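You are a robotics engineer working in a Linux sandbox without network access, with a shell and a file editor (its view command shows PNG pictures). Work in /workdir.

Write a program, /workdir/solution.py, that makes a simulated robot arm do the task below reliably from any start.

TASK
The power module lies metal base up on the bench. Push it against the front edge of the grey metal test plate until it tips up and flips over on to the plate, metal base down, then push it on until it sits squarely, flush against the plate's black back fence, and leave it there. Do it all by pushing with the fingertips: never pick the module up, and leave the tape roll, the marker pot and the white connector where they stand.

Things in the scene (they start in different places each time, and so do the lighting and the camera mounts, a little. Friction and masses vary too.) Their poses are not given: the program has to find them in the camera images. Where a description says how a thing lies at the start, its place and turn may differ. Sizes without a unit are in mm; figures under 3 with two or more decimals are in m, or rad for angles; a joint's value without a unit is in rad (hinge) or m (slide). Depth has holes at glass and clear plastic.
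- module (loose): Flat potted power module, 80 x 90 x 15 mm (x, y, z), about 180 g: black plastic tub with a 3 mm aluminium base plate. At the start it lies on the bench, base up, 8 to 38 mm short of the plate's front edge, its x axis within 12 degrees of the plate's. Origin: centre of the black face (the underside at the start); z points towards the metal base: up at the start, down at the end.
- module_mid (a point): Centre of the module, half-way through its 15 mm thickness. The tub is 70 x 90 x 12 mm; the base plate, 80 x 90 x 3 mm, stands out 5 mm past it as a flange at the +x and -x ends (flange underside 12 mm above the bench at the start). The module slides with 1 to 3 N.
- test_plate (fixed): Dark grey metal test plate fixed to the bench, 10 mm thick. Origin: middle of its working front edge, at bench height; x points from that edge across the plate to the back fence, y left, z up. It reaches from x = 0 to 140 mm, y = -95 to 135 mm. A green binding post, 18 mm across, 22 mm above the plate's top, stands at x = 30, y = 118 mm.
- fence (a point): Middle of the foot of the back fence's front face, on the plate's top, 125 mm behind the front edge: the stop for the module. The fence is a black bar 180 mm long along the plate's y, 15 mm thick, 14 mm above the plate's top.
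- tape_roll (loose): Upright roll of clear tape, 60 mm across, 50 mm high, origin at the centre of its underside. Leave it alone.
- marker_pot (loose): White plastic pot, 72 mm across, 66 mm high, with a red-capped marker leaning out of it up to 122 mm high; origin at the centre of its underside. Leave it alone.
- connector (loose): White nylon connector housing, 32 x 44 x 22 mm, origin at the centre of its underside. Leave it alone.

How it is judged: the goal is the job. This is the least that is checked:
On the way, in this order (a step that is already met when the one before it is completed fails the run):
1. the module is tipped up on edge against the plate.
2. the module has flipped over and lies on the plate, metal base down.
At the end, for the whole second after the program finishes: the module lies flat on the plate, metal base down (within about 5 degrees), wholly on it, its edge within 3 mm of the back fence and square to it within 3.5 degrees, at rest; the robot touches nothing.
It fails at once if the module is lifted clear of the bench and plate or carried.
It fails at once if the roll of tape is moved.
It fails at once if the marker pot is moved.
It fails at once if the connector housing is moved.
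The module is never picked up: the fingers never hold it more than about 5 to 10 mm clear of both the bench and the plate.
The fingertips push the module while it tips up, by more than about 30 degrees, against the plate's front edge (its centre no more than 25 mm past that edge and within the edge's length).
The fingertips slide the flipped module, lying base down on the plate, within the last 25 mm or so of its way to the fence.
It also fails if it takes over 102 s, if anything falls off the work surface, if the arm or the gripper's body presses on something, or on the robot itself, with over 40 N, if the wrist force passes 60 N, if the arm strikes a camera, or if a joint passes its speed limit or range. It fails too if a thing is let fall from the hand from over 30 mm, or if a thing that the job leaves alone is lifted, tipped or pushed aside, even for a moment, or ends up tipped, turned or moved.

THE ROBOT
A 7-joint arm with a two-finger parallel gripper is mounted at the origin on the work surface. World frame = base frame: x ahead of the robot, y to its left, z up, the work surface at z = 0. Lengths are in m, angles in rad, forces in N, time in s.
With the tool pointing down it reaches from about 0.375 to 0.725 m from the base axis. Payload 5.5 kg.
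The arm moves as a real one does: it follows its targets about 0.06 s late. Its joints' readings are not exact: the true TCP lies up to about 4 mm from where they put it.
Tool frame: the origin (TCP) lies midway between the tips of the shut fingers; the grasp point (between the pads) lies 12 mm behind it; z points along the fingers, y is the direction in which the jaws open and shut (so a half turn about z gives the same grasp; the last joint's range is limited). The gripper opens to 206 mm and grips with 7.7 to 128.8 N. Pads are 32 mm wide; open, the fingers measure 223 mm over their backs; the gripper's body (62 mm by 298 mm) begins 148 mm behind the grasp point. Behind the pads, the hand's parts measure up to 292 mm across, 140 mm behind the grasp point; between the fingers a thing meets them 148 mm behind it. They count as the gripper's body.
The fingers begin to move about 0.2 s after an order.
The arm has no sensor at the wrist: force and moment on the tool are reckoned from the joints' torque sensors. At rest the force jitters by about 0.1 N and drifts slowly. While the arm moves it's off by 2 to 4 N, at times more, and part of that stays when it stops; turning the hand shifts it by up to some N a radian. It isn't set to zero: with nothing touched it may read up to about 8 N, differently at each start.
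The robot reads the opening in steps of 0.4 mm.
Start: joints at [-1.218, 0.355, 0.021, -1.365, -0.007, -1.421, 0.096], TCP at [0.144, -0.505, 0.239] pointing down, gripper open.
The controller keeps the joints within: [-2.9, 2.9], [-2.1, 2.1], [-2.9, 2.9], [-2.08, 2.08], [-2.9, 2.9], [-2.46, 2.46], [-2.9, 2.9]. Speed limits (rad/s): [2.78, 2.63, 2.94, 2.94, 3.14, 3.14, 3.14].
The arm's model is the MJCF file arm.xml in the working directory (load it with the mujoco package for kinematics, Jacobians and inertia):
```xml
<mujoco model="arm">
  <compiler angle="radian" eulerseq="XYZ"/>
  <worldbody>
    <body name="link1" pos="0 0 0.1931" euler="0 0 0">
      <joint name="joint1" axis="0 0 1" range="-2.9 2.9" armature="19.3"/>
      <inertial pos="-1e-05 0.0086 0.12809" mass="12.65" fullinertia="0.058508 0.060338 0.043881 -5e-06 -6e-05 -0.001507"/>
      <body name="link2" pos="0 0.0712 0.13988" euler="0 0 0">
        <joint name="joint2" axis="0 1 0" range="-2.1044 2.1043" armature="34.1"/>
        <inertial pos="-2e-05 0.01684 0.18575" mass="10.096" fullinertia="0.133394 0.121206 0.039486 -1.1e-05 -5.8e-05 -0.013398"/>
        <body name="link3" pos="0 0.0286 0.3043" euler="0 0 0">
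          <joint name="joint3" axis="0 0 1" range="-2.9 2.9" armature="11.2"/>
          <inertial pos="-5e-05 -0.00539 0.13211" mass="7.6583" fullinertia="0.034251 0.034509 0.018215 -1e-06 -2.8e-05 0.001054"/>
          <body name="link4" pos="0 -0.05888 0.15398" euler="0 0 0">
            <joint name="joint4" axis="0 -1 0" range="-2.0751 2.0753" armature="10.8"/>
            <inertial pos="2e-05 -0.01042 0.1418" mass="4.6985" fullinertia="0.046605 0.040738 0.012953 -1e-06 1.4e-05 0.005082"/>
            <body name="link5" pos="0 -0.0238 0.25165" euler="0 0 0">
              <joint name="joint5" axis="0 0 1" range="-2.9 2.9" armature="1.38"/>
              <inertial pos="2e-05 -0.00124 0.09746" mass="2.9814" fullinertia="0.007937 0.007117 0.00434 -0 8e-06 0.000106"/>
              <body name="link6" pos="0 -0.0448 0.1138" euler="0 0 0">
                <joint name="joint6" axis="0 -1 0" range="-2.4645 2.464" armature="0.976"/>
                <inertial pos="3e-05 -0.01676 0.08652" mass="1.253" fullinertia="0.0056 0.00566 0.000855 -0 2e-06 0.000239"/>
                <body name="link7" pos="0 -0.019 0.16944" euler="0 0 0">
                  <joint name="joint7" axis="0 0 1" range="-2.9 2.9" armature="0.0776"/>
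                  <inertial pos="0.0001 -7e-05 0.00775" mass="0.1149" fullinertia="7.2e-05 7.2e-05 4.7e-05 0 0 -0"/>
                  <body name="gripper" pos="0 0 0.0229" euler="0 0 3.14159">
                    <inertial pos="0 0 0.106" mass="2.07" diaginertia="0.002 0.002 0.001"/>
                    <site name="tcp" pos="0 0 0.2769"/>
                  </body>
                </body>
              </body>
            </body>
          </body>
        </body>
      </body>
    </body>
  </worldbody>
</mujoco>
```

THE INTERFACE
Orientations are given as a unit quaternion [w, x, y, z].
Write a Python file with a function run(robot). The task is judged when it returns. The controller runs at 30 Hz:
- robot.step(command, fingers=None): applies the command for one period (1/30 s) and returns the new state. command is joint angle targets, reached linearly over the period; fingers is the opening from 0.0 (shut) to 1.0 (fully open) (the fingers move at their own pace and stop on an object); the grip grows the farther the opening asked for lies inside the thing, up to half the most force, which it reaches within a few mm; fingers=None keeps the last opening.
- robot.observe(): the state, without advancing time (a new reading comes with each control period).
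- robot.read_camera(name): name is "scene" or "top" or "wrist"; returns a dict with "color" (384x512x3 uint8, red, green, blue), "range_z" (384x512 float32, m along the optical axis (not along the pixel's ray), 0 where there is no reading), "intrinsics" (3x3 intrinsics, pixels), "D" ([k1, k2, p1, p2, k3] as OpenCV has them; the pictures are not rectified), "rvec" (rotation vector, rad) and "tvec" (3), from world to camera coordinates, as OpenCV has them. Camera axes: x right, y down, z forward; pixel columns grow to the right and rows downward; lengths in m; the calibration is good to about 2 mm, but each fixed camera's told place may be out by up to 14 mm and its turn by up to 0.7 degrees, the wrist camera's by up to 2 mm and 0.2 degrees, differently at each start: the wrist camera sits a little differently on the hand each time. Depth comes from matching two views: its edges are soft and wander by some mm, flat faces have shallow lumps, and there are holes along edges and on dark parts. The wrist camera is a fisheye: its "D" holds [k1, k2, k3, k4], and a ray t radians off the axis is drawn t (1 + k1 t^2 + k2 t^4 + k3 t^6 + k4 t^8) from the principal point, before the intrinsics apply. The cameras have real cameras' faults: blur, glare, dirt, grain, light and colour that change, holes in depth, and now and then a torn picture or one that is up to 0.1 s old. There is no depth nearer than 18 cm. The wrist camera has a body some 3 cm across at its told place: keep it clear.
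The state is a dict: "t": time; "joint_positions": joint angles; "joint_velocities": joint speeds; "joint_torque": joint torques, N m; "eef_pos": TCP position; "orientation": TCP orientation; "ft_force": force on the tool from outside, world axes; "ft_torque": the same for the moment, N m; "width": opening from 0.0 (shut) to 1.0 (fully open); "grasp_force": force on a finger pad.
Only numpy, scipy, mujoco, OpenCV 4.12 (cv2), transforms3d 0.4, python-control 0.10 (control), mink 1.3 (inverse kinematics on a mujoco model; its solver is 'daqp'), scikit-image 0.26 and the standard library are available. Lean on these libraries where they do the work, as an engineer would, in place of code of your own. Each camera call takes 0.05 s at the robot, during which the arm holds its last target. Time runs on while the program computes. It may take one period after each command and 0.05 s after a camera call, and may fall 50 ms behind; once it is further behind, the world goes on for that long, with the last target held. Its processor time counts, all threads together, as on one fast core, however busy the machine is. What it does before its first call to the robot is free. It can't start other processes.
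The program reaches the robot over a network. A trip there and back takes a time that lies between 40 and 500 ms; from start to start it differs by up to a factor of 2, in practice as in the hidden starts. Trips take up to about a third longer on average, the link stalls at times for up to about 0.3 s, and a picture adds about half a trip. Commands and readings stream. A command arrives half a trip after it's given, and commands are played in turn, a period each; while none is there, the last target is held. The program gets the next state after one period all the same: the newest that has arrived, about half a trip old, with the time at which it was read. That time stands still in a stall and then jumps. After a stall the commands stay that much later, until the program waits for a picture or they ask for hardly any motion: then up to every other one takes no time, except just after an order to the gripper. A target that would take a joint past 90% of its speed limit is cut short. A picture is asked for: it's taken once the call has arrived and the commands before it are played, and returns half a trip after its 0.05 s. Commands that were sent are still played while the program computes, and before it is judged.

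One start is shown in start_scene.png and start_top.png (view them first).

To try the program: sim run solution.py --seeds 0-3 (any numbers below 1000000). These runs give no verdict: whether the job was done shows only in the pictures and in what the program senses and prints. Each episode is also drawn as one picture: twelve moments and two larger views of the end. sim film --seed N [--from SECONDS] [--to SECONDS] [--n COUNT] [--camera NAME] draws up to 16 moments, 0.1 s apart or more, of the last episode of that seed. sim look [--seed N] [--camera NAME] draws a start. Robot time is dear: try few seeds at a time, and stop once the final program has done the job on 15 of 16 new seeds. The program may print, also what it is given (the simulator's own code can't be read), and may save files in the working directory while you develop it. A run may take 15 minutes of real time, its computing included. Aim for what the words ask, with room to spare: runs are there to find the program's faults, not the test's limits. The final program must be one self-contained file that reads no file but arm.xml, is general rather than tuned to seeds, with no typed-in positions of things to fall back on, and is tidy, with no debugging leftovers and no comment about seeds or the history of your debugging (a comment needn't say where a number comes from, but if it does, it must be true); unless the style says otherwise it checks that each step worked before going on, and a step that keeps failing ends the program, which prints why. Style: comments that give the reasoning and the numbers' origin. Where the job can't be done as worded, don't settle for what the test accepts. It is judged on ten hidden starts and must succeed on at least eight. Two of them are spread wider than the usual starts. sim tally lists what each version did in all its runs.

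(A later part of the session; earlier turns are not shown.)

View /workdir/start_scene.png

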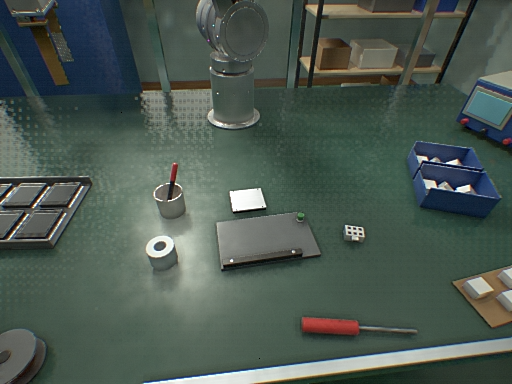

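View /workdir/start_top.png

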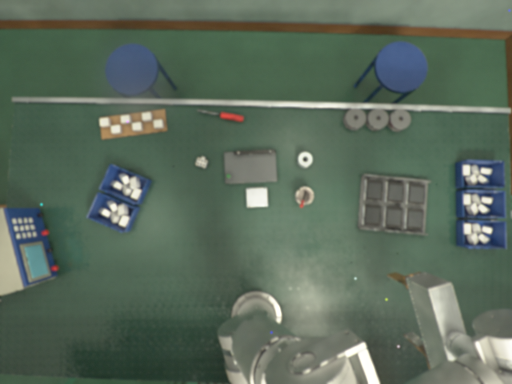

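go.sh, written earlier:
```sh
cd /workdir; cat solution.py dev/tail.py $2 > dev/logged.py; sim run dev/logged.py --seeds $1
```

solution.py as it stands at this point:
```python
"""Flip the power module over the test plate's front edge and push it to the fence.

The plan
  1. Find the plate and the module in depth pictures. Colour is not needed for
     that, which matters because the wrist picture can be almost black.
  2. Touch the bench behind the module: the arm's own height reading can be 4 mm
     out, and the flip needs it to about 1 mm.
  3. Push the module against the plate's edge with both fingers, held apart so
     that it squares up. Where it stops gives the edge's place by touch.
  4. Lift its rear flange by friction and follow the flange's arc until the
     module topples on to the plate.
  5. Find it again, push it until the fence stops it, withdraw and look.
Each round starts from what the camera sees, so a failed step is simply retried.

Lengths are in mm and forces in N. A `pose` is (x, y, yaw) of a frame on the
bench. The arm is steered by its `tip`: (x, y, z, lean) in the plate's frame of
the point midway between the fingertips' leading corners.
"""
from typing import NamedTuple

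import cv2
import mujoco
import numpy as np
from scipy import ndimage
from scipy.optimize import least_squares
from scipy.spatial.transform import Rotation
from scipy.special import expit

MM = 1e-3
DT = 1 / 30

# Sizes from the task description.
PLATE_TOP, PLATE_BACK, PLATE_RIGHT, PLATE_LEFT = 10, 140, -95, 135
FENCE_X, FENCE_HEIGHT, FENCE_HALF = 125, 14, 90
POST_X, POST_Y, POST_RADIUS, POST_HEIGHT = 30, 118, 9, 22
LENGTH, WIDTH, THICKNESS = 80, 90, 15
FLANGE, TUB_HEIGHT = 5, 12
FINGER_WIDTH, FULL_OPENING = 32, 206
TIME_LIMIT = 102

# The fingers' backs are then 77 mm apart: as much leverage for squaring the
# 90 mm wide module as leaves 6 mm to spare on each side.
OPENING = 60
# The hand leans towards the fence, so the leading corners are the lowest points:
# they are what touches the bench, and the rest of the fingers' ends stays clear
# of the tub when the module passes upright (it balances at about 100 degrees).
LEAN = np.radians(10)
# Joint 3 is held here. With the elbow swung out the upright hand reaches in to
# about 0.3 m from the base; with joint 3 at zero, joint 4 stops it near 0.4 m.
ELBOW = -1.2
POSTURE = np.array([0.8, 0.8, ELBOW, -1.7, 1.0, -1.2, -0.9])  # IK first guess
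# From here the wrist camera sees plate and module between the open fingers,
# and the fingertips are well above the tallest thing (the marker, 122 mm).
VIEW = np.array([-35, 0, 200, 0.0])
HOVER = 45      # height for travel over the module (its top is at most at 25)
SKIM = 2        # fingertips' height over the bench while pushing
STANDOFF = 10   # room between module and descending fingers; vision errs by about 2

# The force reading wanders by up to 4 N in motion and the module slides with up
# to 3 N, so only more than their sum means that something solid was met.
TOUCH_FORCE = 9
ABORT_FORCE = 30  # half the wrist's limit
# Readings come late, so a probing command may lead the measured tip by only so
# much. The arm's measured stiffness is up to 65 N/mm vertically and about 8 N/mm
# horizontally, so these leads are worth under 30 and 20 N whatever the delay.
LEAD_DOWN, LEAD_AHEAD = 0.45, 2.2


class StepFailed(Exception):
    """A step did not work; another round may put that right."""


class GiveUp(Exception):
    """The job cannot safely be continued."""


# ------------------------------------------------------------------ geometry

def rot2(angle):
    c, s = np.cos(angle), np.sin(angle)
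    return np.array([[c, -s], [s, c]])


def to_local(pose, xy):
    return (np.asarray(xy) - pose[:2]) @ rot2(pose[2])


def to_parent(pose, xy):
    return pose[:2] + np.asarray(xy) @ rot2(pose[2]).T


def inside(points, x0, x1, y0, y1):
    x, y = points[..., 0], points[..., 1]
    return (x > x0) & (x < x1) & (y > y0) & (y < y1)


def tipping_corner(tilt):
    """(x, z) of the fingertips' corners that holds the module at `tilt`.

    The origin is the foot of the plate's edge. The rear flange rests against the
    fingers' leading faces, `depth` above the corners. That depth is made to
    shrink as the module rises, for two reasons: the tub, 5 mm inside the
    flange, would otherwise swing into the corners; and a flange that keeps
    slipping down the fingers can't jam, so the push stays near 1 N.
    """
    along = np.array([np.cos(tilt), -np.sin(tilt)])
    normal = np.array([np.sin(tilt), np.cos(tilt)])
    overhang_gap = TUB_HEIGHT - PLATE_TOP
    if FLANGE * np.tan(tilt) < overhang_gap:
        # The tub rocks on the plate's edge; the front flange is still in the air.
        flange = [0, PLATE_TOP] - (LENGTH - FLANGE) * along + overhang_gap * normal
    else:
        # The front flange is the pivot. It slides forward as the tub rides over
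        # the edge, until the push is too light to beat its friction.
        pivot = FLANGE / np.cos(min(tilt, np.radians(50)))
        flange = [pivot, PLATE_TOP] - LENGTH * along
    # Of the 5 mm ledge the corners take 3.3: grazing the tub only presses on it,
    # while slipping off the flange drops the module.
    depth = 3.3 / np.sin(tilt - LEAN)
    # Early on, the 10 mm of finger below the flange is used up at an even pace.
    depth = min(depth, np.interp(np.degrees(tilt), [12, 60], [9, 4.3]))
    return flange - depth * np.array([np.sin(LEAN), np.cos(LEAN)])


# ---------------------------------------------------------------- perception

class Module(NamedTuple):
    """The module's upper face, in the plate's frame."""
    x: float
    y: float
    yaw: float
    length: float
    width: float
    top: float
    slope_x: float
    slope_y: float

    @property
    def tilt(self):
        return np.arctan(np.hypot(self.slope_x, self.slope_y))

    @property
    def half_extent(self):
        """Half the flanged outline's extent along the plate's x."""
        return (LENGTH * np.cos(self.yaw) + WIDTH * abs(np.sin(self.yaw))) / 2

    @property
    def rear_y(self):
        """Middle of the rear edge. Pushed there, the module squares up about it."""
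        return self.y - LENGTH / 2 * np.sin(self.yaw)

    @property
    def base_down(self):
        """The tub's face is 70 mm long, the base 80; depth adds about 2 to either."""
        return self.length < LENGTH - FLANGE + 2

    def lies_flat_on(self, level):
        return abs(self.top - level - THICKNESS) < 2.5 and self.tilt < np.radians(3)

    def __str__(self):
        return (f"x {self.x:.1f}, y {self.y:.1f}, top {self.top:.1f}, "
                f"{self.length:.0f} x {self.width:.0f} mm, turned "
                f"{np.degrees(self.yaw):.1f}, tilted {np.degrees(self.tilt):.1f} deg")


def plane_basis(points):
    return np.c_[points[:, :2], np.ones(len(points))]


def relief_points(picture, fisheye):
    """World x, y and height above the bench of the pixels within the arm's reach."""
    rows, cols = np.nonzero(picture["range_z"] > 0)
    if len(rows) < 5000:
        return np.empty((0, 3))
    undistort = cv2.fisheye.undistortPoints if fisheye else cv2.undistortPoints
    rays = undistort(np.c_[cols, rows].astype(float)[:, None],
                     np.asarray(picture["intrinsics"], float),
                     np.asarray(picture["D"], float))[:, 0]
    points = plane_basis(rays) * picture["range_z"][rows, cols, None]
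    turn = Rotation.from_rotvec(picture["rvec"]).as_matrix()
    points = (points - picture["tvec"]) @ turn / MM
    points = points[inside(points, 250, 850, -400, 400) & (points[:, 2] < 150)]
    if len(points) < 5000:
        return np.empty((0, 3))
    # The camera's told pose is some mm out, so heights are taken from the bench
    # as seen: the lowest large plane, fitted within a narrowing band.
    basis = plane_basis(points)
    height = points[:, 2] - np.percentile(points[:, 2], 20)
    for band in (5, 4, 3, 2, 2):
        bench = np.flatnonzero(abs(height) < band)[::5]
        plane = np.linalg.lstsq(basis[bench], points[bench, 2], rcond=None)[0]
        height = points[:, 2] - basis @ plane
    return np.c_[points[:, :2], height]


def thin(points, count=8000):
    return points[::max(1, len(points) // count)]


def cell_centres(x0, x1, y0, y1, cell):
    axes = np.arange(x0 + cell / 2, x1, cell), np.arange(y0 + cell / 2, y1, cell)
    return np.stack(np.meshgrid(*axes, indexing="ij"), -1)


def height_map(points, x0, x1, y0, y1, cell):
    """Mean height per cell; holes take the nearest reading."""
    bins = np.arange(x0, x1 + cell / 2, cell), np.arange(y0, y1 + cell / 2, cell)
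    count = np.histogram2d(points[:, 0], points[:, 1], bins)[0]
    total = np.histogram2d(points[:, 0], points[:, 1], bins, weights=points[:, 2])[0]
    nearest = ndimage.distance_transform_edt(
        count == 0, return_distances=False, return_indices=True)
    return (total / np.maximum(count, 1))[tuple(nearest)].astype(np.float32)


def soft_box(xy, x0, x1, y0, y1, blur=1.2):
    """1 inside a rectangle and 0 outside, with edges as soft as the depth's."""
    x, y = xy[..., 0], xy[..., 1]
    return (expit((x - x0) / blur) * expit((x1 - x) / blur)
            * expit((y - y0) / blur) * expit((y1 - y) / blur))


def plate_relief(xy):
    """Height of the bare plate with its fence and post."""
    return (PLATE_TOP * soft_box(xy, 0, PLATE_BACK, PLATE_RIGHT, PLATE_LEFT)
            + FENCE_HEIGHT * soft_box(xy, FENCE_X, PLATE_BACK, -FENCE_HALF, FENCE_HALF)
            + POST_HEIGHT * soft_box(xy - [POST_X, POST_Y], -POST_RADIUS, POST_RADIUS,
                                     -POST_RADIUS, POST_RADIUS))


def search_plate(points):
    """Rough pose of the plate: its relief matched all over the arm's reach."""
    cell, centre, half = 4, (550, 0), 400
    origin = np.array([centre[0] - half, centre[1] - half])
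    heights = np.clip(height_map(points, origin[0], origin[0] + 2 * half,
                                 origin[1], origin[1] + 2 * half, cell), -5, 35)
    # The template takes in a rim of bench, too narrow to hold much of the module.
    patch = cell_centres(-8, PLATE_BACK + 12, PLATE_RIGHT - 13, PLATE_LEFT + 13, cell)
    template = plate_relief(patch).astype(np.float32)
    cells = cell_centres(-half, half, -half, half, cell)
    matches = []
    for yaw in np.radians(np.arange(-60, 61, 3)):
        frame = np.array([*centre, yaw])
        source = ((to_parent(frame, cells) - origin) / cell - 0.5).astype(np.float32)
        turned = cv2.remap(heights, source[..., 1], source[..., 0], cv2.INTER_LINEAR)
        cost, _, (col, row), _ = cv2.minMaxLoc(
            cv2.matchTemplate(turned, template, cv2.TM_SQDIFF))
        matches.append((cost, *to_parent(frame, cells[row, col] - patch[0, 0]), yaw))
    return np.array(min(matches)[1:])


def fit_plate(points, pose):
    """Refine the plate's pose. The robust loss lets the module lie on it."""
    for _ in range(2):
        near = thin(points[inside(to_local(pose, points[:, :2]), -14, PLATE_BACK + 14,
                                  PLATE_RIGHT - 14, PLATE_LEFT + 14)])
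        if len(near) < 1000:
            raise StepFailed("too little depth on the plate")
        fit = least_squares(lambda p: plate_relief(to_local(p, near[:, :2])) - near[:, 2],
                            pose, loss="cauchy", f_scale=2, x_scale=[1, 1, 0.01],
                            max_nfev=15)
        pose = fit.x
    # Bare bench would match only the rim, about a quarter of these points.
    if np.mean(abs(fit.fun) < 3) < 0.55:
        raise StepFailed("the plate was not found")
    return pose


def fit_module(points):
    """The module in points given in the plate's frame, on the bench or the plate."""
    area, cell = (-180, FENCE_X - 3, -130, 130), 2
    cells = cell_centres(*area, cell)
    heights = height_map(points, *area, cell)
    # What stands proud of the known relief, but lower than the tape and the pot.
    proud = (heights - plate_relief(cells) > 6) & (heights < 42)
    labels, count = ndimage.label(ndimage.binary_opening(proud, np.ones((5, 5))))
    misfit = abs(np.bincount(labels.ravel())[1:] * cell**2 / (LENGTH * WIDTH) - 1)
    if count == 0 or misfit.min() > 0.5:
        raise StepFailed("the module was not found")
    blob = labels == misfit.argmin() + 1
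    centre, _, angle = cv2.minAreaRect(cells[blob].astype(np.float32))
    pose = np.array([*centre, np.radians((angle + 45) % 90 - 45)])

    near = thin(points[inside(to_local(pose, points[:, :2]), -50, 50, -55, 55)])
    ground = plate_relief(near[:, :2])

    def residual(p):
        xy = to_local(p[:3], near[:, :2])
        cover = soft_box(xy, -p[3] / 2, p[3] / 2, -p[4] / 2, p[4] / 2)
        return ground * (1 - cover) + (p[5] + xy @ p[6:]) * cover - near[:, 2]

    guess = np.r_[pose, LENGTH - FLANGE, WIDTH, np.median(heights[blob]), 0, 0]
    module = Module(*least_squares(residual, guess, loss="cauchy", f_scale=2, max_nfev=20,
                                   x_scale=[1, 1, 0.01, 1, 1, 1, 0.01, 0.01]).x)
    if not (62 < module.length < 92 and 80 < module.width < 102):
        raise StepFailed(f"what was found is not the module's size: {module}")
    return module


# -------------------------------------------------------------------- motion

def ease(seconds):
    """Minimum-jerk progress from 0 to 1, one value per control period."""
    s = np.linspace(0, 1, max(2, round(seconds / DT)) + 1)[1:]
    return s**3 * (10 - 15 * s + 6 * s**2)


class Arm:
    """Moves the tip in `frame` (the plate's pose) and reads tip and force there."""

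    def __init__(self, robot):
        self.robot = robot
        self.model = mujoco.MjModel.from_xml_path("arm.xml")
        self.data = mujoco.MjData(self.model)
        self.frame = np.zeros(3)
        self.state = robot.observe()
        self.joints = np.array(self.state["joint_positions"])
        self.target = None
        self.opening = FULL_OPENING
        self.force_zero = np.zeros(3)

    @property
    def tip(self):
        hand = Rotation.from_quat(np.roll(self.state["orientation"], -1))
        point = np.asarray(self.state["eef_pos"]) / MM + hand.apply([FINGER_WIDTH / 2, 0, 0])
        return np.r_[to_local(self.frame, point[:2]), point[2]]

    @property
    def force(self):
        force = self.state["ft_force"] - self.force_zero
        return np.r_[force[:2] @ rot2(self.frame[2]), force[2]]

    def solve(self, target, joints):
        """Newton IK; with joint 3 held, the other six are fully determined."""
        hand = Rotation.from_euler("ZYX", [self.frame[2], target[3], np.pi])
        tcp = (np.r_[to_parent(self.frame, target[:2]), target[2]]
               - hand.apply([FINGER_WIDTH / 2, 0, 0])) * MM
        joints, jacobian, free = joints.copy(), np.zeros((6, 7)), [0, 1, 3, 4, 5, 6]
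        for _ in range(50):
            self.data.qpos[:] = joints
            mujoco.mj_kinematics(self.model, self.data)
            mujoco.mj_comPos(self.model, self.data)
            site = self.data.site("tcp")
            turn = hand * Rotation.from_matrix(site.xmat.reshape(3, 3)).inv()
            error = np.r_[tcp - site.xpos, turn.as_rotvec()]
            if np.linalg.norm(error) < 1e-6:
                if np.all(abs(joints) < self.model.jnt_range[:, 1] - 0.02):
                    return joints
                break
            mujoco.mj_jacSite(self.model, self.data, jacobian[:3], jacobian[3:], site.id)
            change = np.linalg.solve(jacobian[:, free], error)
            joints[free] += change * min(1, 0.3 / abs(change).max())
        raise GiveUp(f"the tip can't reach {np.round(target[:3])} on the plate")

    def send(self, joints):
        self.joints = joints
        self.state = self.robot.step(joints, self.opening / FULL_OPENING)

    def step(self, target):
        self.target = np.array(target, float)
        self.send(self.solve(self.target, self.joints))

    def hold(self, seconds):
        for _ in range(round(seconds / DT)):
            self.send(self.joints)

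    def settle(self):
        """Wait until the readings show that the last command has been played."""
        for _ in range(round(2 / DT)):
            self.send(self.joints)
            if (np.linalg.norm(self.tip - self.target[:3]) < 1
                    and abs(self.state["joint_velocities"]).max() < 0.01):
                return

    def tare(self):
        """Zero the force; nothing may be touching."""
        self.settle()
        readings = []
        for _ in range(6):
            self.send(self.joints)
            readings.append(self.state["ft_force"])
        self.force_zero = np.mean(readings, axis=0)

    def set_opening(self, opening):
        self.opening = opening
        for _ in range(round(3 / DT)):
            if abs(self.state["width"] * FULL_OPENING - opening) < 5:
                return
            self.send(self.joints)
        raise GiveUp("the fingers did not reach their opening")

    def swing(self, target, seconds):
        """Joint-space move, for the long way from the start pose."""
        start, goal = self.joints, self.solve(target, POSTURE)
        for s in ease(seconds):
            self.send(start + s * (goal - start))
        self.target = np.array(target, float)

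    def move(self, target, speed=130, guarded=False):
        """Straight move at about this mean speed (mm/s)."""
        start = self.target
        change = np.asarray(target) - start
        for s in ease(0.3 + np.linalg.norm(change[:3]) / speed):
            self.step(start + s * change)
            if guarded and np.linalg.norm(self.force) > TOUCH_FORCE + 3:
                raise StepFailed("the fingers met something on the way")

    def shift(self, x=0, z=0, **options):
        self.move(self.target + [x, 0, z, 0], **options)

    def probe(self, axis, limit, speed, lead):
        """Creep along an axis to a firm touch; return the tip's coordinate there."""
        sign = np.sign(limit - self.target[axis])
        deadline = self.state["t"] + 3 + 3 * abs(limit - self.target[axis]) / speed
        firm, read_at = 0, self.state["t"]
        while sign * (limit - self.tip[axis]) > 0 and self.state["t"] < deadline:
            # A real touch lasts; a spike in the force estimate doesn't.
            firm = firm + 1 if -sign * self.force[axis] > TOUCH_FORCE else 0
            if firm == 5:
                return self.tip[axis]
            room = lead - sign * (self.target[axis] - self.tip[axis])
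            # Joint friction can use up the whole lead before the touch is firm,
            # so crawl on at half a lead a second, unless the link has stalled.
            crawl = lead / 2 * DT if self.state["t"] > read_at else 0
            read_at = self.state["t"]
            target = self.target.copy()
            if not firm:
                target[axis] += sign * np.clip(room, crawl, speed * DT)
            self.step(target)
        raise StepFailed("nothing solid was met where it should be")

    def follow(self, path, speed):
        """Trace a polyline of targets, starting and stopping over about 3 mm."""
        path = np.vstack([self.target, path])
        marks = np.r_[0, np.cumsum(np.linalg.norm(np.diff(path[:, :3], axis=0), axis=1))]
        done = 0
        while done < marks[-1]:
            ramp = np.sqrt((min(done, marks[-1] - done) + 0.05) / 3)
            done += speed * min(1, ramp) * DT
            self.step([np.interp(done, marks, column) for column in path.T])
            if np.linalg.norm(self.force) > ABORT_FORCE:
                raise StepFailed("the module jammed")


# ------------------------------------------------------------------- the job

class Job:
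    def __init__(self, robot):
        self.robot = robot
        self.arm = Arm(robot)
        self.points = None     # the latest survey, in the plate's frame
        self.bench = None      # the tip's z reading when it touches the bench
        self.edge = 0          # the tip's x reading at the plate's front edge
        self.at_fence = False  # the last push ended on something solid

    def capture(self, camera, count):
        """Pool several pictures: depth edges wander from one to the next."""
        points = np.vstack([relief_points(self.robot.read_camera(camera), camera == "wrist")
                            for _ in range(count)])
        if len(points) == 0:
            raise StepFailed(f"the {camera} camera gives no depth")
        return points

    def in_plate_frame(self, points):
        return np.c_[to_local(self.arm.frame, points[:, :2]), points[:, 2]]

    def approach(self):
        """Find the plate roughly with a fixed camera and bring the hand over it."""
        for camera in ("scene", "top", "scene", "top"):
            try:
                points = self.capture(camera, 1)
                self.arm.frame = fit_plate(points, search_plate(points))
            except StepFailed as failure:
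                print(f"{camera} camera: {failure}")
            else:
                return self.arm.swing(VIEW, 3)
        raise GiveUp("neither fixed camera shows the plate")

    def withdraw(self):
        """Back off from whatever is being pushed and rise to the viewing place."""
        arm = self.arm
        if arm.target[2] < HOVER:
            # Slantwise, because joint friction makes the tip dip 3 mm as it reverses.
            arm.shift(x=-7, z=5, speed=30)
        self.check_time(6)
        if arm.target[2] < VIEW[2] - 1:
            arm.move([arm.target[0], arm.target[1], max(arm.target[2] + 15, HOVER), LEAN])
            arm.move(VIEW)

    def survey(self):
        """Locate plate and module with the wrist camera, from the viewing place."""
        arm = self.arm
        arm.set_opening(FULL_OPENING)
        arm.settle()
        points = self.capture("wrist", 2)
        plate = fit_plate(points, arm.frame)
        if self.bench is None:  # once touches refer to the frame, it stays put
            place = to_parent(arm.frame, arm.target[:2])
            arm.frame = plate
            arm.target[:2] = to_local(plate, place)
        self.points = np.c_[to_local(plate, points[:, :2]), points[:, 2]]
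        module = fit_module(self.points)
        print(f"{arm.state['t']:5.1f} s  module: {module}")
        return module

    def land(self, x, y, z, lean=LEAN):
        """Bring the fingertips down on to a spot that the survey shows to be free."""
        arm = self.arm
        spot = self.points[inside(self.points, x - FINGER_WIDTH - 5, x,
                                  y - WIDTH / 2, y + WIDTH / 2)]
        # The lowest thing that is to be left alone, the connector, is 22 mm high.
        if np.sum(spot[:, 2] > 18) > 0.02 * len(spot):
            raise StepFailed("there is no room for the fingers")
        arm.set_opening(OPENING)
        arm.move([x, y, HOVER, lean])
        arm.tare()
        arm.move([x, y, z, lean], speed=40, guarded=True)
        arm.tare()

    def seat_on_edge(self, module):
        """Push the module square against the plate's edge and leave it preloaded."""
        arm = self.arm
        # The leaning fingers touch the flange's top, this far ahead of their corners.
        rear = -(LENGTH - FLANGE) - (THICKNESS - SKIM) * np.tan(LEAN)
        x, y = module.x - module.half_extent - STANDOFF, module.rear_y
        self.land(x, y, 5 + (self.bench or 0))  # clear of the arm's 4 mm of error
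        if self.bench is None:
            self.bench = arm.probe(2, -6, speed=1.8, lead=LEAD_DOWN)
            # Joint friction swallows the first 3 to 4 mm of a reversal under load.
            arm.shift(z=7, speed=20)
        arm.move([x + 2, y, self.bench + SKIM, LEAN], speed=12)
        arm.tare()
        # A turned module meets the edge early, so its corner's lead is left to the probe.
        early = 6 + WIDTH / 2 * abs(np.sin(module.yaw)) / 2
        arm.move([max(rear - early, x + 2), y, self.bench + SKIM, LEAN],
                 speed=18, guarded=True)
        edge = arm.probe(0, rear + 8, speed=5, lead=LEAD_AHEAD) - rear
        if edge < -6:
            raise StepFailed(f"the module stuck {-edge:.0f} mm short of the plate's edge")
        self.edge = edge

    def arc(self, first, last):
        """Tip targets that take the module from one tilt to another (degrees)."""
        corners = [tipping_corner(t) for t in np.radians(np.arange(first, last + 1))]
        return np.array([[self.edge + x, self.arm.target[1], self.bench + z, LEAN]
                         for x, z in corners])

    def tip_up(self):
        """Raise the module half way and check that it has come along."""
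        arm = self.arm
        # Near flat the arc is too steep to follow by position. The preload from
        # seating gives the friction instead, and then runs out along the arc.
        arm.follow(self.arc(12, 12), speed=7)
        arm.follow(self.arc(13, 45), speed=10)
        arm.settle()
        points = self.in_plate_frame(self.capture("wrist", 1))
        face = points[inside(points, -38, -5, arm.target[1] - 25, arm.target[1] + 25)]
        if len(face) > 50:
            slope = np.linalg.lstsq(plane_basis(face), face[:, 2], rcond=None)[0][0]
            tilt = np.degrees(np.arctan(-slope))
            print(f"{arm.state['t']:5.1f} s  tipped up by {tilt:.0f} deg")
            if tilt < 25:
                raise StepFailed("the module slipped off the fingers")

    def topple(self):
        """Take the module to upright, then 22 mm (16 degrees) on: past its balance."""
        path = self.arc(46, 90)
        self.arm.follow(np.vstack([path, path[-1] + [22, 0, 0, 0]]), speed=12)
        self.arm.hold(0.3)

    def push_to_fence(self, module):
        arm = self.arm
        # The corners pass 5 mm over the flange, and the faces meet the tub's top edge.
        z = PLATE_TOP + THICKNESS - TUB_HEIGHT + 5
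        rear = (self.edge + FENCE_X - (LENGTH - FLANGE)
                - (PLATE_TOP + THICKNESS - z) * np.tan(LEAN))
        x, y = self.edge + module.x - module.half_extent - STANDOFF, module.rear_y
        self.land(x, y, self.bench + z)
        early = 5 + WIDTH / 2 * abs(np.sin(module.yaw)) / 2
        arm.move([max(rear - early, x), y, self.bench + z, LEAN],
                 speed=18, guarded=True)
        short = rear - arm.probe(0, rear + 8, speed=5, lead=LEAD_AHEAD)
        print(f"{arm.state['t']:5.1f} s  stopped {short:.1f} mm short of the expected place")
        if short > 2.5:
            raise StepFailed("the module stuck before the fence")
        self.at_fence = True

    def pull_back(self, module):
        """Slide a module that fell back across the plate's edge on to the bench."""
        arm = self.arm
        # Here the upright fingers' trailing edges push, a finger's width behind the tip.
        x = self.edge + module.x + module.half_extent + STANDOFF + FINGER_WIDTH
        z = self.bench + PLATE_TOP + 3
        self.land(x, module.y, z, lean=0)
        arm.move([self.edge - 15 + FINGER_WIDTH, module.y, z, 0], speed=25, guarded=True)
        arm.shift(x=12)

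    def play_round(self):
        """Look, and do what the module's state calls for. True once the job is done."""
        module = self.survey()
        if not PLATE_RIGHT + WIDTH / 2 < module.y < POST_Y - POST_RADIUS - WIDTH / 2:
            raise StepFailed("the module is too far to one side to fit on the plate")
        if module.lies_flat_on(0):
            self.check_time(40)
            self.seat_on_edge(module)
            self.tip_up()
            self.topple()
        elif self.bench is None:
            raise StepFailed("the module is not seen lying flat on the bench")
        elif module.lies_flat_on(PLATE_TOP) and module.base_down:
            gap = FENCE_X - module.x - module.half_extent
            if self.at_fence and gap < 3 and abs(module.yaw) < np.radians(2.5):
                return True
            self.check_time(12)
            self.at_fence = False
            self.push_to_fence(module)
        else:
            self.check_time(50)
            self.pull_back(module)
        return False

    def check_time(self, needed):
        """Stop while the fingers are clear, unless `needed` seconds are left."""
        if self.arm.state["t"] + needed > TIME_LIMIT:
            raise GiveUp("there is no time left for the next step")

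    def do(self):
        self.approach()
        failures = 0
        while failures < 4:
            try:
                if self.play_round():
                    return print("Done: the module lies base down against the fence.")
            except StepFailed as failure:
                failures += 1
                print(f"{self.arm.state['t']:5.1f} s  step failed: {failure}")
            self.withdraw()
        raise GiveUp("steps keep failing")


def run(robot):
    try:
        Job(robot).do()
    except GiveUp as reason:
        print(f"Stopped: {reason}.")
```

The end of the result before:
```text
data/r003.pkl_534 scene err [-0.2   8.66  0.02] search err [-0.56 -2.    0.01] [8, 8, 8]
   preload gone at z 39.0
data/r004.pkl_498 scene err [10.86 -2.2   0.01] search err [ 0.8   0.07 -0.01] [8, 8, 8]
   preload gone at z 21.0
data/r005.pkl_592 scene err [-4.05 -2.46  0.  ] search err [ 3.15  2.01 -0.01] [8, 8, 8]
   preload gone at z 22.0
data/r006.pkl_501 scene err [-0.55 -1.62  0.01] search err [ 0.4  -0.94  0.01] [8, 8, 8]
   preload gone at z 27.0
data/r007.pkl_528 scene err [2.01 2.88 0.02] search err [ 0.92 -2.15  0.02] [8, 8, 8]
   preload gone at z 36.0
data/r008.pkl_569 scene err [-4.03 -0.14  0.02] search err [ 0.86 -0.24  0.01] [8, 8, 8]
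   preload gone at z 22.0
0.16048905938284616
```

```bash
cd /workdir; cat > dev/fault1.py <<'E'
_top=Job.topple
def _bad(self):
    Job.topple=_top
    self.arm.follow(self.arc(46,75),speed=25); self.arm.shift(z=15)
Job.topple=_bad
E
cat > dev/fault2.py <<'E'
_top=Job.topple
def _bad(self):
    Job.topple=_top
    a=self.arm; a.follow(self.arc(46,55),speed=25); t=a.target.copy()
    a.follow([t+[20,0,-4,0],t+[20,0,20,0]],speed=30)
Job.topple=_bad
E
bash dev/go.sh 6 dev/fault1.py; bash dev/go.sh 7 dev/fault2.py
```

```text
seed 6: ran (80.67 s, 0.88 s of it while the program computed)
  peaks (forces smoothed over 0.04 s; joint_speed as a share of its limit): {'wrist_N': 15.8, 'joint_speed': 0.42}
  printed:
      3.7 s  module: x -60.6, y 5.0, top 14.9, 82 x 92 mm, turned -3.7, tilted 0.2 deg
     29.9 s  tipped up by 47 deg
     35.1 s  module: x -39.2, y 10.2, top 15.0, 83 x 93 mm, turned -3.2, tilted 0.4 deg
     53.7 s  tipped up by 47 deg
     64.7 s  module: x 46.9, y 12.7, top 25.1, 72 x 92 mm, turned 0.4, tilted 0.3 deg
     74.5 s  stopped 0.2 mm short of the expected place
     78.3 s  module: x 85.4, y 12.1, top 25.3, 72 x 91 mm, turned -0.8, tilted 0.1 deg
    Done: the module lies base down against the fence.
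    frame [ 5.5305e+02  2.9870e+01 -7.0000e-02] bench -1.1271722267941564 edge 1.0653341788469533 {'': 6.4, 'survey': 5.7, 'land': 6.9, 'seat_on_edge': 14.9, 'tip_up': 15.2, 'withdraw': 13.6, 'topple': 2.3, 'push_to_fence': 12.1} data/r009.pkl_553
seed 6 drawn, picture: /workdir/pics/film_10_6.png
1 run
seed 7: stopped at 34.48 s: the force at the wrist passed 60 N (34.48 s, 0.27 s of it while the program computed)
  peaks (forces smoothed over 0.04 s; joint_speed as a share of its limit): {'wrist_N': 60.47, 'joint_speed': 0.48}
  printed:
      3.8 s  module: x -74.6, y 14.3, top 15.1, 82 x 92 mm, turned 7.5, tilted 0.3 deg
     32.4 s  tipped up by 47 deg
     34.3 s  step failed: the module jammed
    frame [ 5.4915e+02  1.7864e+02 -1.4000e-01] bench -1.3743781526214771 edge 1.174485329451656 {'': 33.7, 'survey': 3.4, 'land': 3.5, 'seat_on_edge': 13.5, 'tip_up': 13.2, 'withdraw': 43.6} data/r010.pkl_549
seed 7 drawn, picture: /workdir/pics/film_11_7.png
1 run
```

```bash
cd /workdir; python - <<'E'
s=open('solution.py').read()
def rep(a,b):
    global s
    assert s.count(a)==1,a
    s=s.replace(a,b)
rep("ABORT_FORCE = 30  # half the wrist's limit\n","""# The most that lifting normally takes: with the preload on, and once it is gone.
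PRELOADED_FORCE, LIGHT_FORCE = 18, 5
""")
rep('''    def follow(self, path, speed):
        """Trace a polyline of targets, starting and stopping over about 3 mm."""''','''    def follow(self, path, speed, usual_force):
        """Trace a polyline of targets, starting and stopping over about 3 mm.

        Commands already under way can't be called back, so the pace drops as
        soon as the force is unusual, and little is left to play if it is a jam.
        """''')
rep('''            ramp = np.sqrt((min(done, marks[-1] - done) + 0.05) / 3)
            done += speed * min(1, ramp) * DT
            self.step([np.interp(done, marks, column) for column in path.T])
            if np.linalg.norm(self.force) > ABORT_FORCE:
                raise StepFailed("the module jammed")
''','''            excess = np.linalg.norm(self.force) - usual_force
            if excess > 15:
                raise StepFailed("the module jammed")
            ramp = np.sqrt((min(done, marks[-1] - done) + 0.05) / 3)
            done += speed * min(ramp, np.interp(excess, [0, 6], [1, 0.25])) * DT
            self.step([np.interp(done, marks, column) for column in path.T])
''')
rep("speed=7)","speed=7, usual_force=PRELOADED_FORCE)")
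rep("45), speed=10)","45), speed=10, usual_force=PRELOADED_FORCE)")
rep("self.arm.follow(np.vstack([path, path[-1] + [22, 0, 0, 0]]), speed=12)","path = np.vstack([path, path[-1] + [22, 0, 0, 0]])\n        self.arm.follow(path, speed=12, usual_force=LIGHT_FORCE)")
open('solution.py','w').write(s)
E
cat > dev/fault2.py <<'E'
_top=Job.topple
def _bad(self):
    Job.topple=_top
    a=self.arm; a.follow(self.arc(46,55),12,LIGHT_FORCE); t=a.target.copy()
    a.follow([t+[20,0,-4,0],t+[20,0,20,0]],12,LIGHT_FORCE)
Job.topple=_bad
E
cat > dev/fault3.py <<'E'
TIME_LIMIT=200
_pb=Job.pull_back
def _bad(self,m):
    a=self.arm; z=self.bench+13
    self.land(self.edge+m.x+m.half_extent+42,m.y,z,lean=0); a.move([self.edge+14+32,m.y,z,0],speed=30,guarded=True); a.shift(x=12)
def _end(self,m):
    _pb(self,m); self.withdraw(); self.survey(); raise GiveUp('test over')
Job.push_to_fence=_bad; Job.pull_back=_end
E
bash dev/go.sh 7 dev/fault2.py; bash dev/go.sh 8 dev/fault3.py
```

```text
seed 7: ran (85.45 s, 0.7 s of it while the program computed)
  peaks (forces smoothed over 0.04 s; joint_speed as a share of its limit): {'wrist_N': 31.3, 'joint_speed': 0.48}
  printed:
      3.8 s  module: x -74.6, y 14.6, top 15.0, 82 x 92 mm, turned 7.1, tilted 0.5 deg
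     32.5 s  tipped up by 47 deg
     35.8 s  step failed: the module jammed
     38.5 s  module: x -40.2, y 10.2, top 14.9, 84 x 92 mm, turned 1.2, tilted 0.0 deg
     58.1 s  tipped up by 47 deg
     69.2 s  module: x 47.7, y 9.5, top 25.2, 72 x 91 mm, turned 0.2, tilted 0.1 deg
     79.2 s  stopped 0.2 mm short of the expected place
     83.0 s  module: x 85.3, y 9.8, top 25.2, 73 x 92 mm, turned 0.4, tilted 0.1 deg
    Done: the module lies base down against the fence.
    frame [ 5.4919e+02  1.7838e+02 -1.4000e-01] bench -1.3523117242726452 edge 1.1483517418864153 {'': 23.1, 'survey': 3.5, 'land': 3.5, 'seat_on_edge': 12.6, 'tip_up': 12.5, 'withdraw': 31.2, 'topple': 1.7, 'push_to_fence': 12.5} data/r011.pkl_549
seed 7 drawn, picture: /workdir/pics/film_12_7.png
1 run
seed 8: ran (45.58 s, 0.68 s of it while the program computed)
  peaks (forces smoothed over 0.04 s; joint_speed as a share of its limit): {'wrist_N': 17.38, 'joint_speed': 0.42}
  printed:
      3.8 s  module: x -62.0, y -4.6, top 14.9, 81 x 91 mm, turned -2.9, tilted 0.5 deg
     29.6 s  tipped up by 46 deg
     40.7 s  module: x 46.2, y -3.5, top 25.1, 72 x 90 mm, turned 0.1, tilted 0.1 deg
     40.7 s  step failed: there is no room for the fingers
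     41.6 s  module: x 46.2, y -3.8, top 25.1, 72 x 90 mm, turned -0.5, tilted 0.1 deg
     41.6 s  step failed: there is no room for the fingers
     42.5 s  module: x 46.2, y -3.5, top 25.1, 72 x 90 mm, turned -0.4, tilted 0.1 deg
     42.5 s  step failed: there is no room for the fingers
     43.3 s  module: x 46.3, y -3.3, top 25.0, 72 x 91 mm, turned -0.4, tilted 0.3 deg
     43.3 s  step failed: there is no room for the fingers
    Stopped steps keep failing
    frame [ 4.9285e+02 -1.8790e+01  1.4000e-01] bench -0.9965626163521046 edge 1.864902986529458 {'': 9.6, 'survey': 8.3, 'land': 9.7, 'seat_on_edge': 15.2, 'tip_up': 18.9, 'topple': 2.7, 'withdraw': 2.7} data/r012.pkl_492
seed 8 drawn, picture: /workdir/pics/film_13_8.png
1 run
```

```bash
cd /workdir; sed -i 's/z=self.bench+13/z=self.bench+17/; s/m.half_extent+42/34+38/; s/self.edge+14+32/self.edge+12+32/' dev/fault3.py; bash dev/go.sh 8 dev/fault3.py
```

```text
seed 8: ran (67.84 s, 0.86 s of it while the program computed)
  peaks (forces smoothed over 0.04 s; joint_speed as a share of its limit): {'wrist_N': 17.43, 'joint_speed': 0.42}
  printed:
      3.8 s  module: x -62.3, y -4.9, top 14.9, 81 x 91 mm, turned -2.9, tilted 0.4 deg
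     29.7 s  tipped up by 47 deg
     40.7 s  module: x 46.3, y -3.5, top 25.1, 72 x 91 mm, turned -0.2, tilted 0.1 deg
     53.7 s  module: x -23.5, y -3.5, top 21.4, 74 x 91 mm, turned 0.0, tilted 9.0 deg
     65.5 s  module: x -49.4, y -2.7, top 15.1, 74 x 90 mm, turned -0.2, tilted 0.4 deg
    Stopped test over
    frame [ 4.9284e+02 -1.8540e+01  1.4000e-01] bench -0.9910632488772737 edge 1.827743351768234 {'': 9.4, 'survey': 8.2, 'land': 9.4, 'seat_on_edge': 15.6, 'tip_up': 18.9, 'topple': 2.7, 'withdraw': 5.1, 'pull_back': 2.7} data/r013.pkl_492
seed 8 drawn, picture: /workdir/pics/film_14_8.png
1 run
```

```bash
cd /workdir; python - <<'E'
s=open('solution.py').read()
def rep(a,b):
    global s
    assert s.count(a)==1,a
    s=s.replace(a,b)
i=s.index("        # A turned module meets the edge early"); j=s.index("            raise StepFailed(f\"the module stuck {-edge")
s=s[:i]+"        edge = self.push_to_stop(module, rear)\n        if edge < -STOP_DOUBT:\n"+s[j:]
i=s.index("        early = 5 + WIDTH"); j=s.index("        print(f\"{arm.state['t']:5.1f} s  stopped")
s=s[:i]+"        short = -self.push_to_stop(module, rear)\n"+s[j:]
rep('''    def seat_on_edge(self, module):''','''    def push_to_stop(self, module, stop):
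        """Push until something solid is met; return the tip's x there, less `stop`."""
        arm = self.arm
        # Brisk while nothing can be in the way. A turned module leads with a corner.
        brisk_until = stop - STOP_DOUBT - WIDTH / 4 * abs(np.sin(module.yaw))
        arm.shift(x=max(0, brisk_until - arm.target[0]), speed=18, guarded=True)
        return arm.probe(0, stop + STOP_DOUBT + 2, speed=5, lead=LEAD_AHEAD) - stop

    def seat_on_edge(self, module):''')
rep("vision errs by about 2\n","vision errs by about 2\nSTOP_DOUBT = 7  # how far a stop may be from where it was seen: arm 4, camera 3\n")
rep("# room between module and descending fingers; vision errs by about 2","# room between the module, as seen, and the descending fingers")
rep('''    def push_to_fence(self, module):
        arm = self.arm
''','''    def push_to_fence(self, module):
        """Slide the flipped module until the fence stops it, where the edge says it should."""
''')
rep('''        print(f"{arm.state['t']:5.1f} s  stopped {short:.1f} mm short of the expected place")
        if short > 2.5:
            raise StepFailed("the module stuck before the fence")''','''        self.report(f"stopped {short:.1f} mm short of the expected place")
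        if short > 2.5:  # the job allows 3
            raise StepFailed("the module stuck before the fence")''')
rep('''print(f"{arm.state['t']:5.1f} s  module: {module}")''','''self.report(f"module: {module}")''')
rep('''print(f"{arm.state['t']:5.1f} s  tipped up by {tilt:.0f} deg")''','''self.report(f"tipped up by {tilt:.0f} deg")''')
rep('''print(f"{self.arm.state['t']:5.1f} s  step failed: {failure}")''','''self.report(f"step failed: {failure}")''')
rep('''print(f"{camera} camera: {failure}")''','''self.report(f"{camera} camera: {failure}")''')
rep('''                    return print("Done: the module lies base down against the fence.")''','''                    self.report("done: the module lies base down against the fence")
                    return''')
rep('''                return self.arm.swing(VIEW, 3)''','''                self.arm.swing(VIEW, seconds=3)
                return''')
rep('''    def capture(self, camera, count):''','''    def report(self, text):
        print(f"{self.arm.state['t']:5.1f} s  {text}")

    def capture(self, camera, count):''')
rep('''        if len(face) > 50:
''','''        if len(face) > 50:  # with no depth here, the survey after toppling is the check
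''')
rep('''  1. Find the plate and the module in depth pictures. Colour is not needed for
     that, which matters because the wrist picture can be almost black.''','''  1. Find the plate and the module in depth pictures. Colour is not used: the
     wrist camera's colour picture can be almost black.''')
open('solution.py','w').write(s)
E
sed -n '/^class Job/,$p' solution.py; python -m pyflakes solution.py 2>&1 | head; sim run solution.py --seeds 100-103
```

```text
class Job:
    def __init__(self, robot):
        self.robot = robot
        self.arm = Arm(robot)
        self.points = None     # the latest survey, in the plate's frame
        self.bench = None      # the tip's z reading when it touches the bench
        self.edge = 0          # the tip's x reading at the plate's front edge
        self.at_fence = False  # the last push ended on something solid

    def report(self, text):
        print(f"{self.arm.state['t']:5.1f} s  {text}")

    def capture(self, camera, count):
        """Pool several pictures: depth edges wander from one to the next."""
        points = np.vstack([relief_points(self.robot.read_camera(camera), camera == "wrist")
                            for _ in range(count)])
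        if len(points) == 0:
            raise StepFailed(f"the {camera} camera gives no depth")
        return points

    def in_plate_frame(self, points):
        return np.c_[to_local(self.arm.frame, points[:, :2]), points[:, 2]]

    def approach(self):
        """Find the plate roughly with a fixed camera and bring the hand over it."""
        for camera in ("scene", "top", "scene", "top"):
            try:
                points = self.capture(camera, 1)
                self.arm.frame = fit_plate(points, search_plate(points))
            except StepFailed as failure:
                self.report(f"{camera} camera: {failure}")
            else:
                self.arm.swing(VIEW, seconds=3)
                return
        raise GiveUp("neither fixed camera shows the plate")

    def withdraw(self):
        """Back off from whatever is being pushed and rise to the viewing place."""
        arm = self.arm
        if arm.target[2] < HOVER:
            # Slantwise, because joint friction makes the tip dip 3 mm as it reverses.
            arm.shift(x=-7, z=5, speed=30)
        self.check_time(6)
        if arm.target[2] < VIEW[2] - 1:
            arm.move([arm.target[0], arm.target[1], max(arm.target[2] + 15, HOVER), LEAN])
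            arm.move(VIEW)

    def survey(self):
        """Locate plate and module with the wrist camera, from the viewing place."""
        arm = self.arm
        arm.set_opening(FULL_OPENING)
        arm.settle()
        points = self.capture("wrist", 2)
        plate = fit_plate(points, arm.frame)
        if self.bench is None:  # once touches refer to the frame, it stays put
            place = to_parent(arm.frame, arm.target[:2])
            arm.frame = plate
            arm.target[:2] = to_local(plate, place)
        self.points = np.c_[to_local(plate, points[:, :2]), points[:, 2]]
        module = fit_module(self.points)
        self.report(f"module: {module}")
        return module

    def land(self, x, y, z, lean=LEAN):
        """Bring the fingertips down on to a spot that the survey shows to be free."""
        arm = self.arm
        spot = self.points[inside(self.points, x - FINGER_WIDTH - 5, x,
                                  y - WIDTH / 2, y + WIDTH / 2)]
        # The lowest thing that is to be left alone, the connector, is 22 mm high.
        if np.sum(spot[:, 2] > 18) > 0.02 * len(spot):
            raise StepFailed("there is no room for the fingers")
        arm.set_opening(OPENING)
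        arm.move([x, y, HOVER, lean])
        arm.tare()
        arm.move([x, y, z, lean], speed=40, guarded=True)
        arm.tare()

    def push_to_stop(self, module, stop):
        """Push until something solid is met; return the tip's x there, less `stop`."""
        arm = self.arm
        # Brisk while nothing can be in the way. A turned module leads with a corner.
        brisk_until = stop - STOP_DOUBT - WIDTH / 4 * abs(np.sin(module.yaw))
        arm.shift(x=max(0, brisk_until - arm.target[0]), speed=18, guarded=True)
        return arm.probe(0, stop + STOP_DOUBT + 2, speed=5, lead=LEAD_AHEAD) - stop

    def seat_on_edge(self, module):
        """Push the module square against the plate's edge and leave it preloaded."""
        arm = self.arm
        # The leaning fingers touch the flange's top, this far ahead of their corners.
        rear = -(LENGTH - FLANGE) - (THICKNESS - SKIM) * np.tan(LEAN)
        x, y = module.x - module.half_extent - STANDOFF, module.rear_y
        self.land(x, y, 5 + (self.bench or 0))  # clear of the arm's 4 mm of error
        if self.bench is None:
            self.bench = arm.probe(2, -6, speed=1.8, lead=LEAD_DOWN)
            # Joint friction swallows the first 3 to 4 mm of a reversal under load.
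            arm.shift(z=7, speed=20)
        arm.move([x + 2, y, self.bench + SKIM, LEAN], speed=12)
        arm.tare()
        edge = self.push_to_stop(module, rear)
        if edge < -STOP_DOUBT:
            raise StepFailed(f"the module stuck {-edge:.0f} mm short of the plate's edge")
        self.edge = edge

    def arc(self, first, last):
        """Tip targets that take the module from one tilt to another (degrees)."""
        corners = [tipping_corner(t) for t in np.radians(np.arange(first, last + 1))]
        return np.array([[self.edge + x, self.arm.target[1], self.bench + z, LEAN]
                         for x, z in corners])

    def tip_up(self):
        """Raise the module half way and check that it has come along."""
        arm = self.arm
        # Near flat the arc is too steep to follow by position. The preload from
        # seating gives the friction instead, and then runs out along the arc.
        arm.follow(self.arc(12, 12), speed=7, usual_force=PRELOADED_FORCE)
        arm.follow(self.arc(13, 45), speed=10, usual_force=PRELOADED_FORCE)
        arm.settle()
        points = self.in_plate_frame(self.capture("wrist", 1))
        face = points[inside(points, -38, -5, arm.target[1] - 25, arm.target[1] + 25)]
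        if len(face) > 50:  # with no depth here, the survey after toppling is the check
            slope = np.linalg.lstsq(plane_basis(face), face[:, 2], rcond=None)[0][0]
            tilt = np.degrees(np.arctan(-slope))
            self.report(f"tipped up by {tilt:.0f} deg")
            if tilt < 25:
                raise StepFailed("the module slipped off the fingers")

    def topple(self):
        """Take the module to upright, then 22 mm (16 degrees) on: past its balance."""
        path = self.arc(46, 90)
        path = np.vstack([path, path[-1] + [22, 0, 0, 0]])
        self.arm.follow(path, speed=12, usual_force=LIGHT_FORCE)
        self.arm.hold(0.3)

    def push_to_fence(self, module):
        """Slide the flipped module until the fence stops it, where the edge says it should."""
        # The corners pass 5 mm over the flange, and the faces meet the tub's top edge.
        z = PLATE_TOP + THICKNESS - TUB_HEIGHT + 5
        rear = (self.edge + FENCE_X - (LENGTH - FLANGE)
                - (PLATE_TOP + THICKNESS - z) * np.tan(LEAN))
        x, y = self.edge + module.x - module.half_extent - STANDOFF, module.rear_y
        self.land(x, y, self.bench + z)
        short = -self.push_to_stop(module, rear)
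        self.report(f"stopped {short:.1f} mm short of the expected place")
        if short > 2.5:  # the job allows 3
            raise StepFailed("the module stuck before the fence")
        self.at_fence = True

    def pull_back(self, module):
        """Slide a module that fell back across the plate's edge on to the bench."""
        arm = self.arm
        # Here the upright fingers' trailing edges push, a finger's width behind the tip.
        x = self.edge + module.x + module.half_extent + STANDOFF + FINGER_WIDTH
        z = self.bench + PLATE_TOP + 3
        self.land(x, module.y, z, lean=0)
        arm.move([self.edge - 15 + FINGER_WIDTH, module.y, z, 0], speed=25, guarded=True)
        arm.shift(x=12)

    def play_round(self):
        """Look, and do what the module's state calls for. True once the job is done."""
        module = self.survey()
        if not PLATE_RIGHT + WIDTH / 2 < module.y < POST_Y - POST_RADIUS - WIDTH / 2:
            raise StepFailed("the module is too far to one side to fit on the plate")
        if module.lies_flat_on(0):
            self.check_time(40)
            self.seat_on_edge(module)
            self.tip_up()
            self.topple()
        elif self.bench is None:
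            raise StepFailed("the module is not seen lying flat on the bench")
        elif module.lies_flat_on(PLATE_TOP) and module.base_down:
            gap = FENCE_X - module.x - module.half_extent
            if self.at_fence and gap < 3 and abs(module.yaw) < np.radians(2.5):
                return True
            self.check_time(12)
            self.at_fence = False
            self.push_to_fence(module)
        else:
            self.check_time(50)
            self.pull_back(module)
        return False

    def check_time(self, needed):
        """Stop while the fingers are clear, unless `needed` seconds are left."""
        if self.arm.state["t"] + needed > TIME_LIMIT:
            raise GiveUp("there is no time left for the next step")

    def do(self):
        self.approach()
        failures = 0
        while failures < 4:
            try:
                if self.play_round():
                    self.report("done: the module lies base down against the fence")
                    return
            except StepFailed as failure:
                failures += 1
                self.report(f"step failed: {failure}")
            self.withdraw()
        raise GiveUp("steps keep failing")


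def run(robot):
    try:
        Job(robot).do()
    except GiveUp as reason:
        print(f"Stopped: {reason}.")
seed 100: ran (57.83 s, 0.91 s of it while the program computed)
  peaks (forces smoothed over 0.04 s; joint_speed as a share of its limit): {'wrist_N': 16.97, 'joint_speed': 0.5}
  printed:
      4.0 s  module: x -61.1, y 4.2, top 15.0, 82 x 92 mm, turned 8.6, tilted 0.4 deg
     30.4 s  tipped up by 47 deg
     41.5 s  module: x 46.7, y -3.0, top 25.1, 72 x 91 mm, turned -0.2, tilted 0.0 deg
     51.7 s  stopped 0.2 mm short of the expected place
     55.5 s  module: x 86.0, y -3.7, top 25.2, 73 x 91 mm, turned 0.8, tilted 0.2 deg
     55.5 s  done: the module lies base down against the fence
seed 101: ran (61.53 s, 0.69 s of it while the program computed)
  peaks (forces smoothed over 0.04 s; joint_speed as a share of its limit): {'wrist_N': 15.64, 'joint_speed': 0.44}
  printed:
      4.0 s  module: x -73.9, y 17.1, top 14.9, 82 x 92 mm, turned -2.5, tilted 0.4 deg
     32.8 s  tipped up by 47 deg
     44.1 s  module: x 46.9, y 19.6, top 25.0, 72 x 90 mm, turned 0.2, tilted 0.2 deg
     55.0 s  stopped 0.2 mm short of the expected place
     58.9 s  module: x 85.5, y 19.4, top 24.9, 72 x 91 mm, turned 0.1, tilted 0.4 deg
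     58.9 s  done: the module lies base down against the fence
seed 102: ran (57.28 s, 0.53 s of it while the program computed)
  peaks (forces smoothed over 0.04 s; joint_speed as a share of its limit): {'wrist_N': 16.64, 'joint_speed': 0.43}
  printed:
      3.6 s  module: x -65.5, y -1.8, top 15.0, 82 x 92 mm, turned 2.4, tilted 0.1 deg
     29.6 s  tipped up by 47 deg
     40.7 s  module: x 46.6, y -2.6, top 25.0, 73 x 92 mm, turned -0.6, tilted 0.2 deg
     51.2 s  stopped 0.1 mm short of the expected place
     55.0 s  module: x 85.7, y -3.0, top 25.2, 72 x 91 mm, turned 0.1, tilted 0.5 deg
     55.0 s  done: the module lies base down against the fence
seed 103: ran (64.67 s, 0.64 s of it while the program computed)
  peaks (forces smoothed over 0.04 s; joint_speed as a share of its limit): {'wrist_N': 20.18, 'joint_speed': 0.35}
  printed:
      3.9 s  module: x -61.8, y -15.7, top 14.9, 81 x 91 mm, turned 3.6, tilted 0.2 deg
     31.6 s  tipped up by 46 deg
     48.5 s  module: x 50.2, y -18.6, top 25.0, 72 x 91 mm, turned 0.5, tilted 0.3 deg
     58.5 s  stopped 0.2 mm short of the expected place
     62.4 s  module: x 85.9, y -19.3, top 24.9, 72 x 91 mm, turned 0.2, tilted 0.2 deg
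     62.4 s  done: the module lies base down against the fence
seed 100 drawn, picture: /workdir/pics/film_18_100.png
seed 101 drawn, picture: /workdir/pics/film_18_101.png
seed 102 drawn, picture: /workdir/pics/film_18_102.png
seed 103 drawn, picture: /workdir/pics/film_18_103.png
4 run
```

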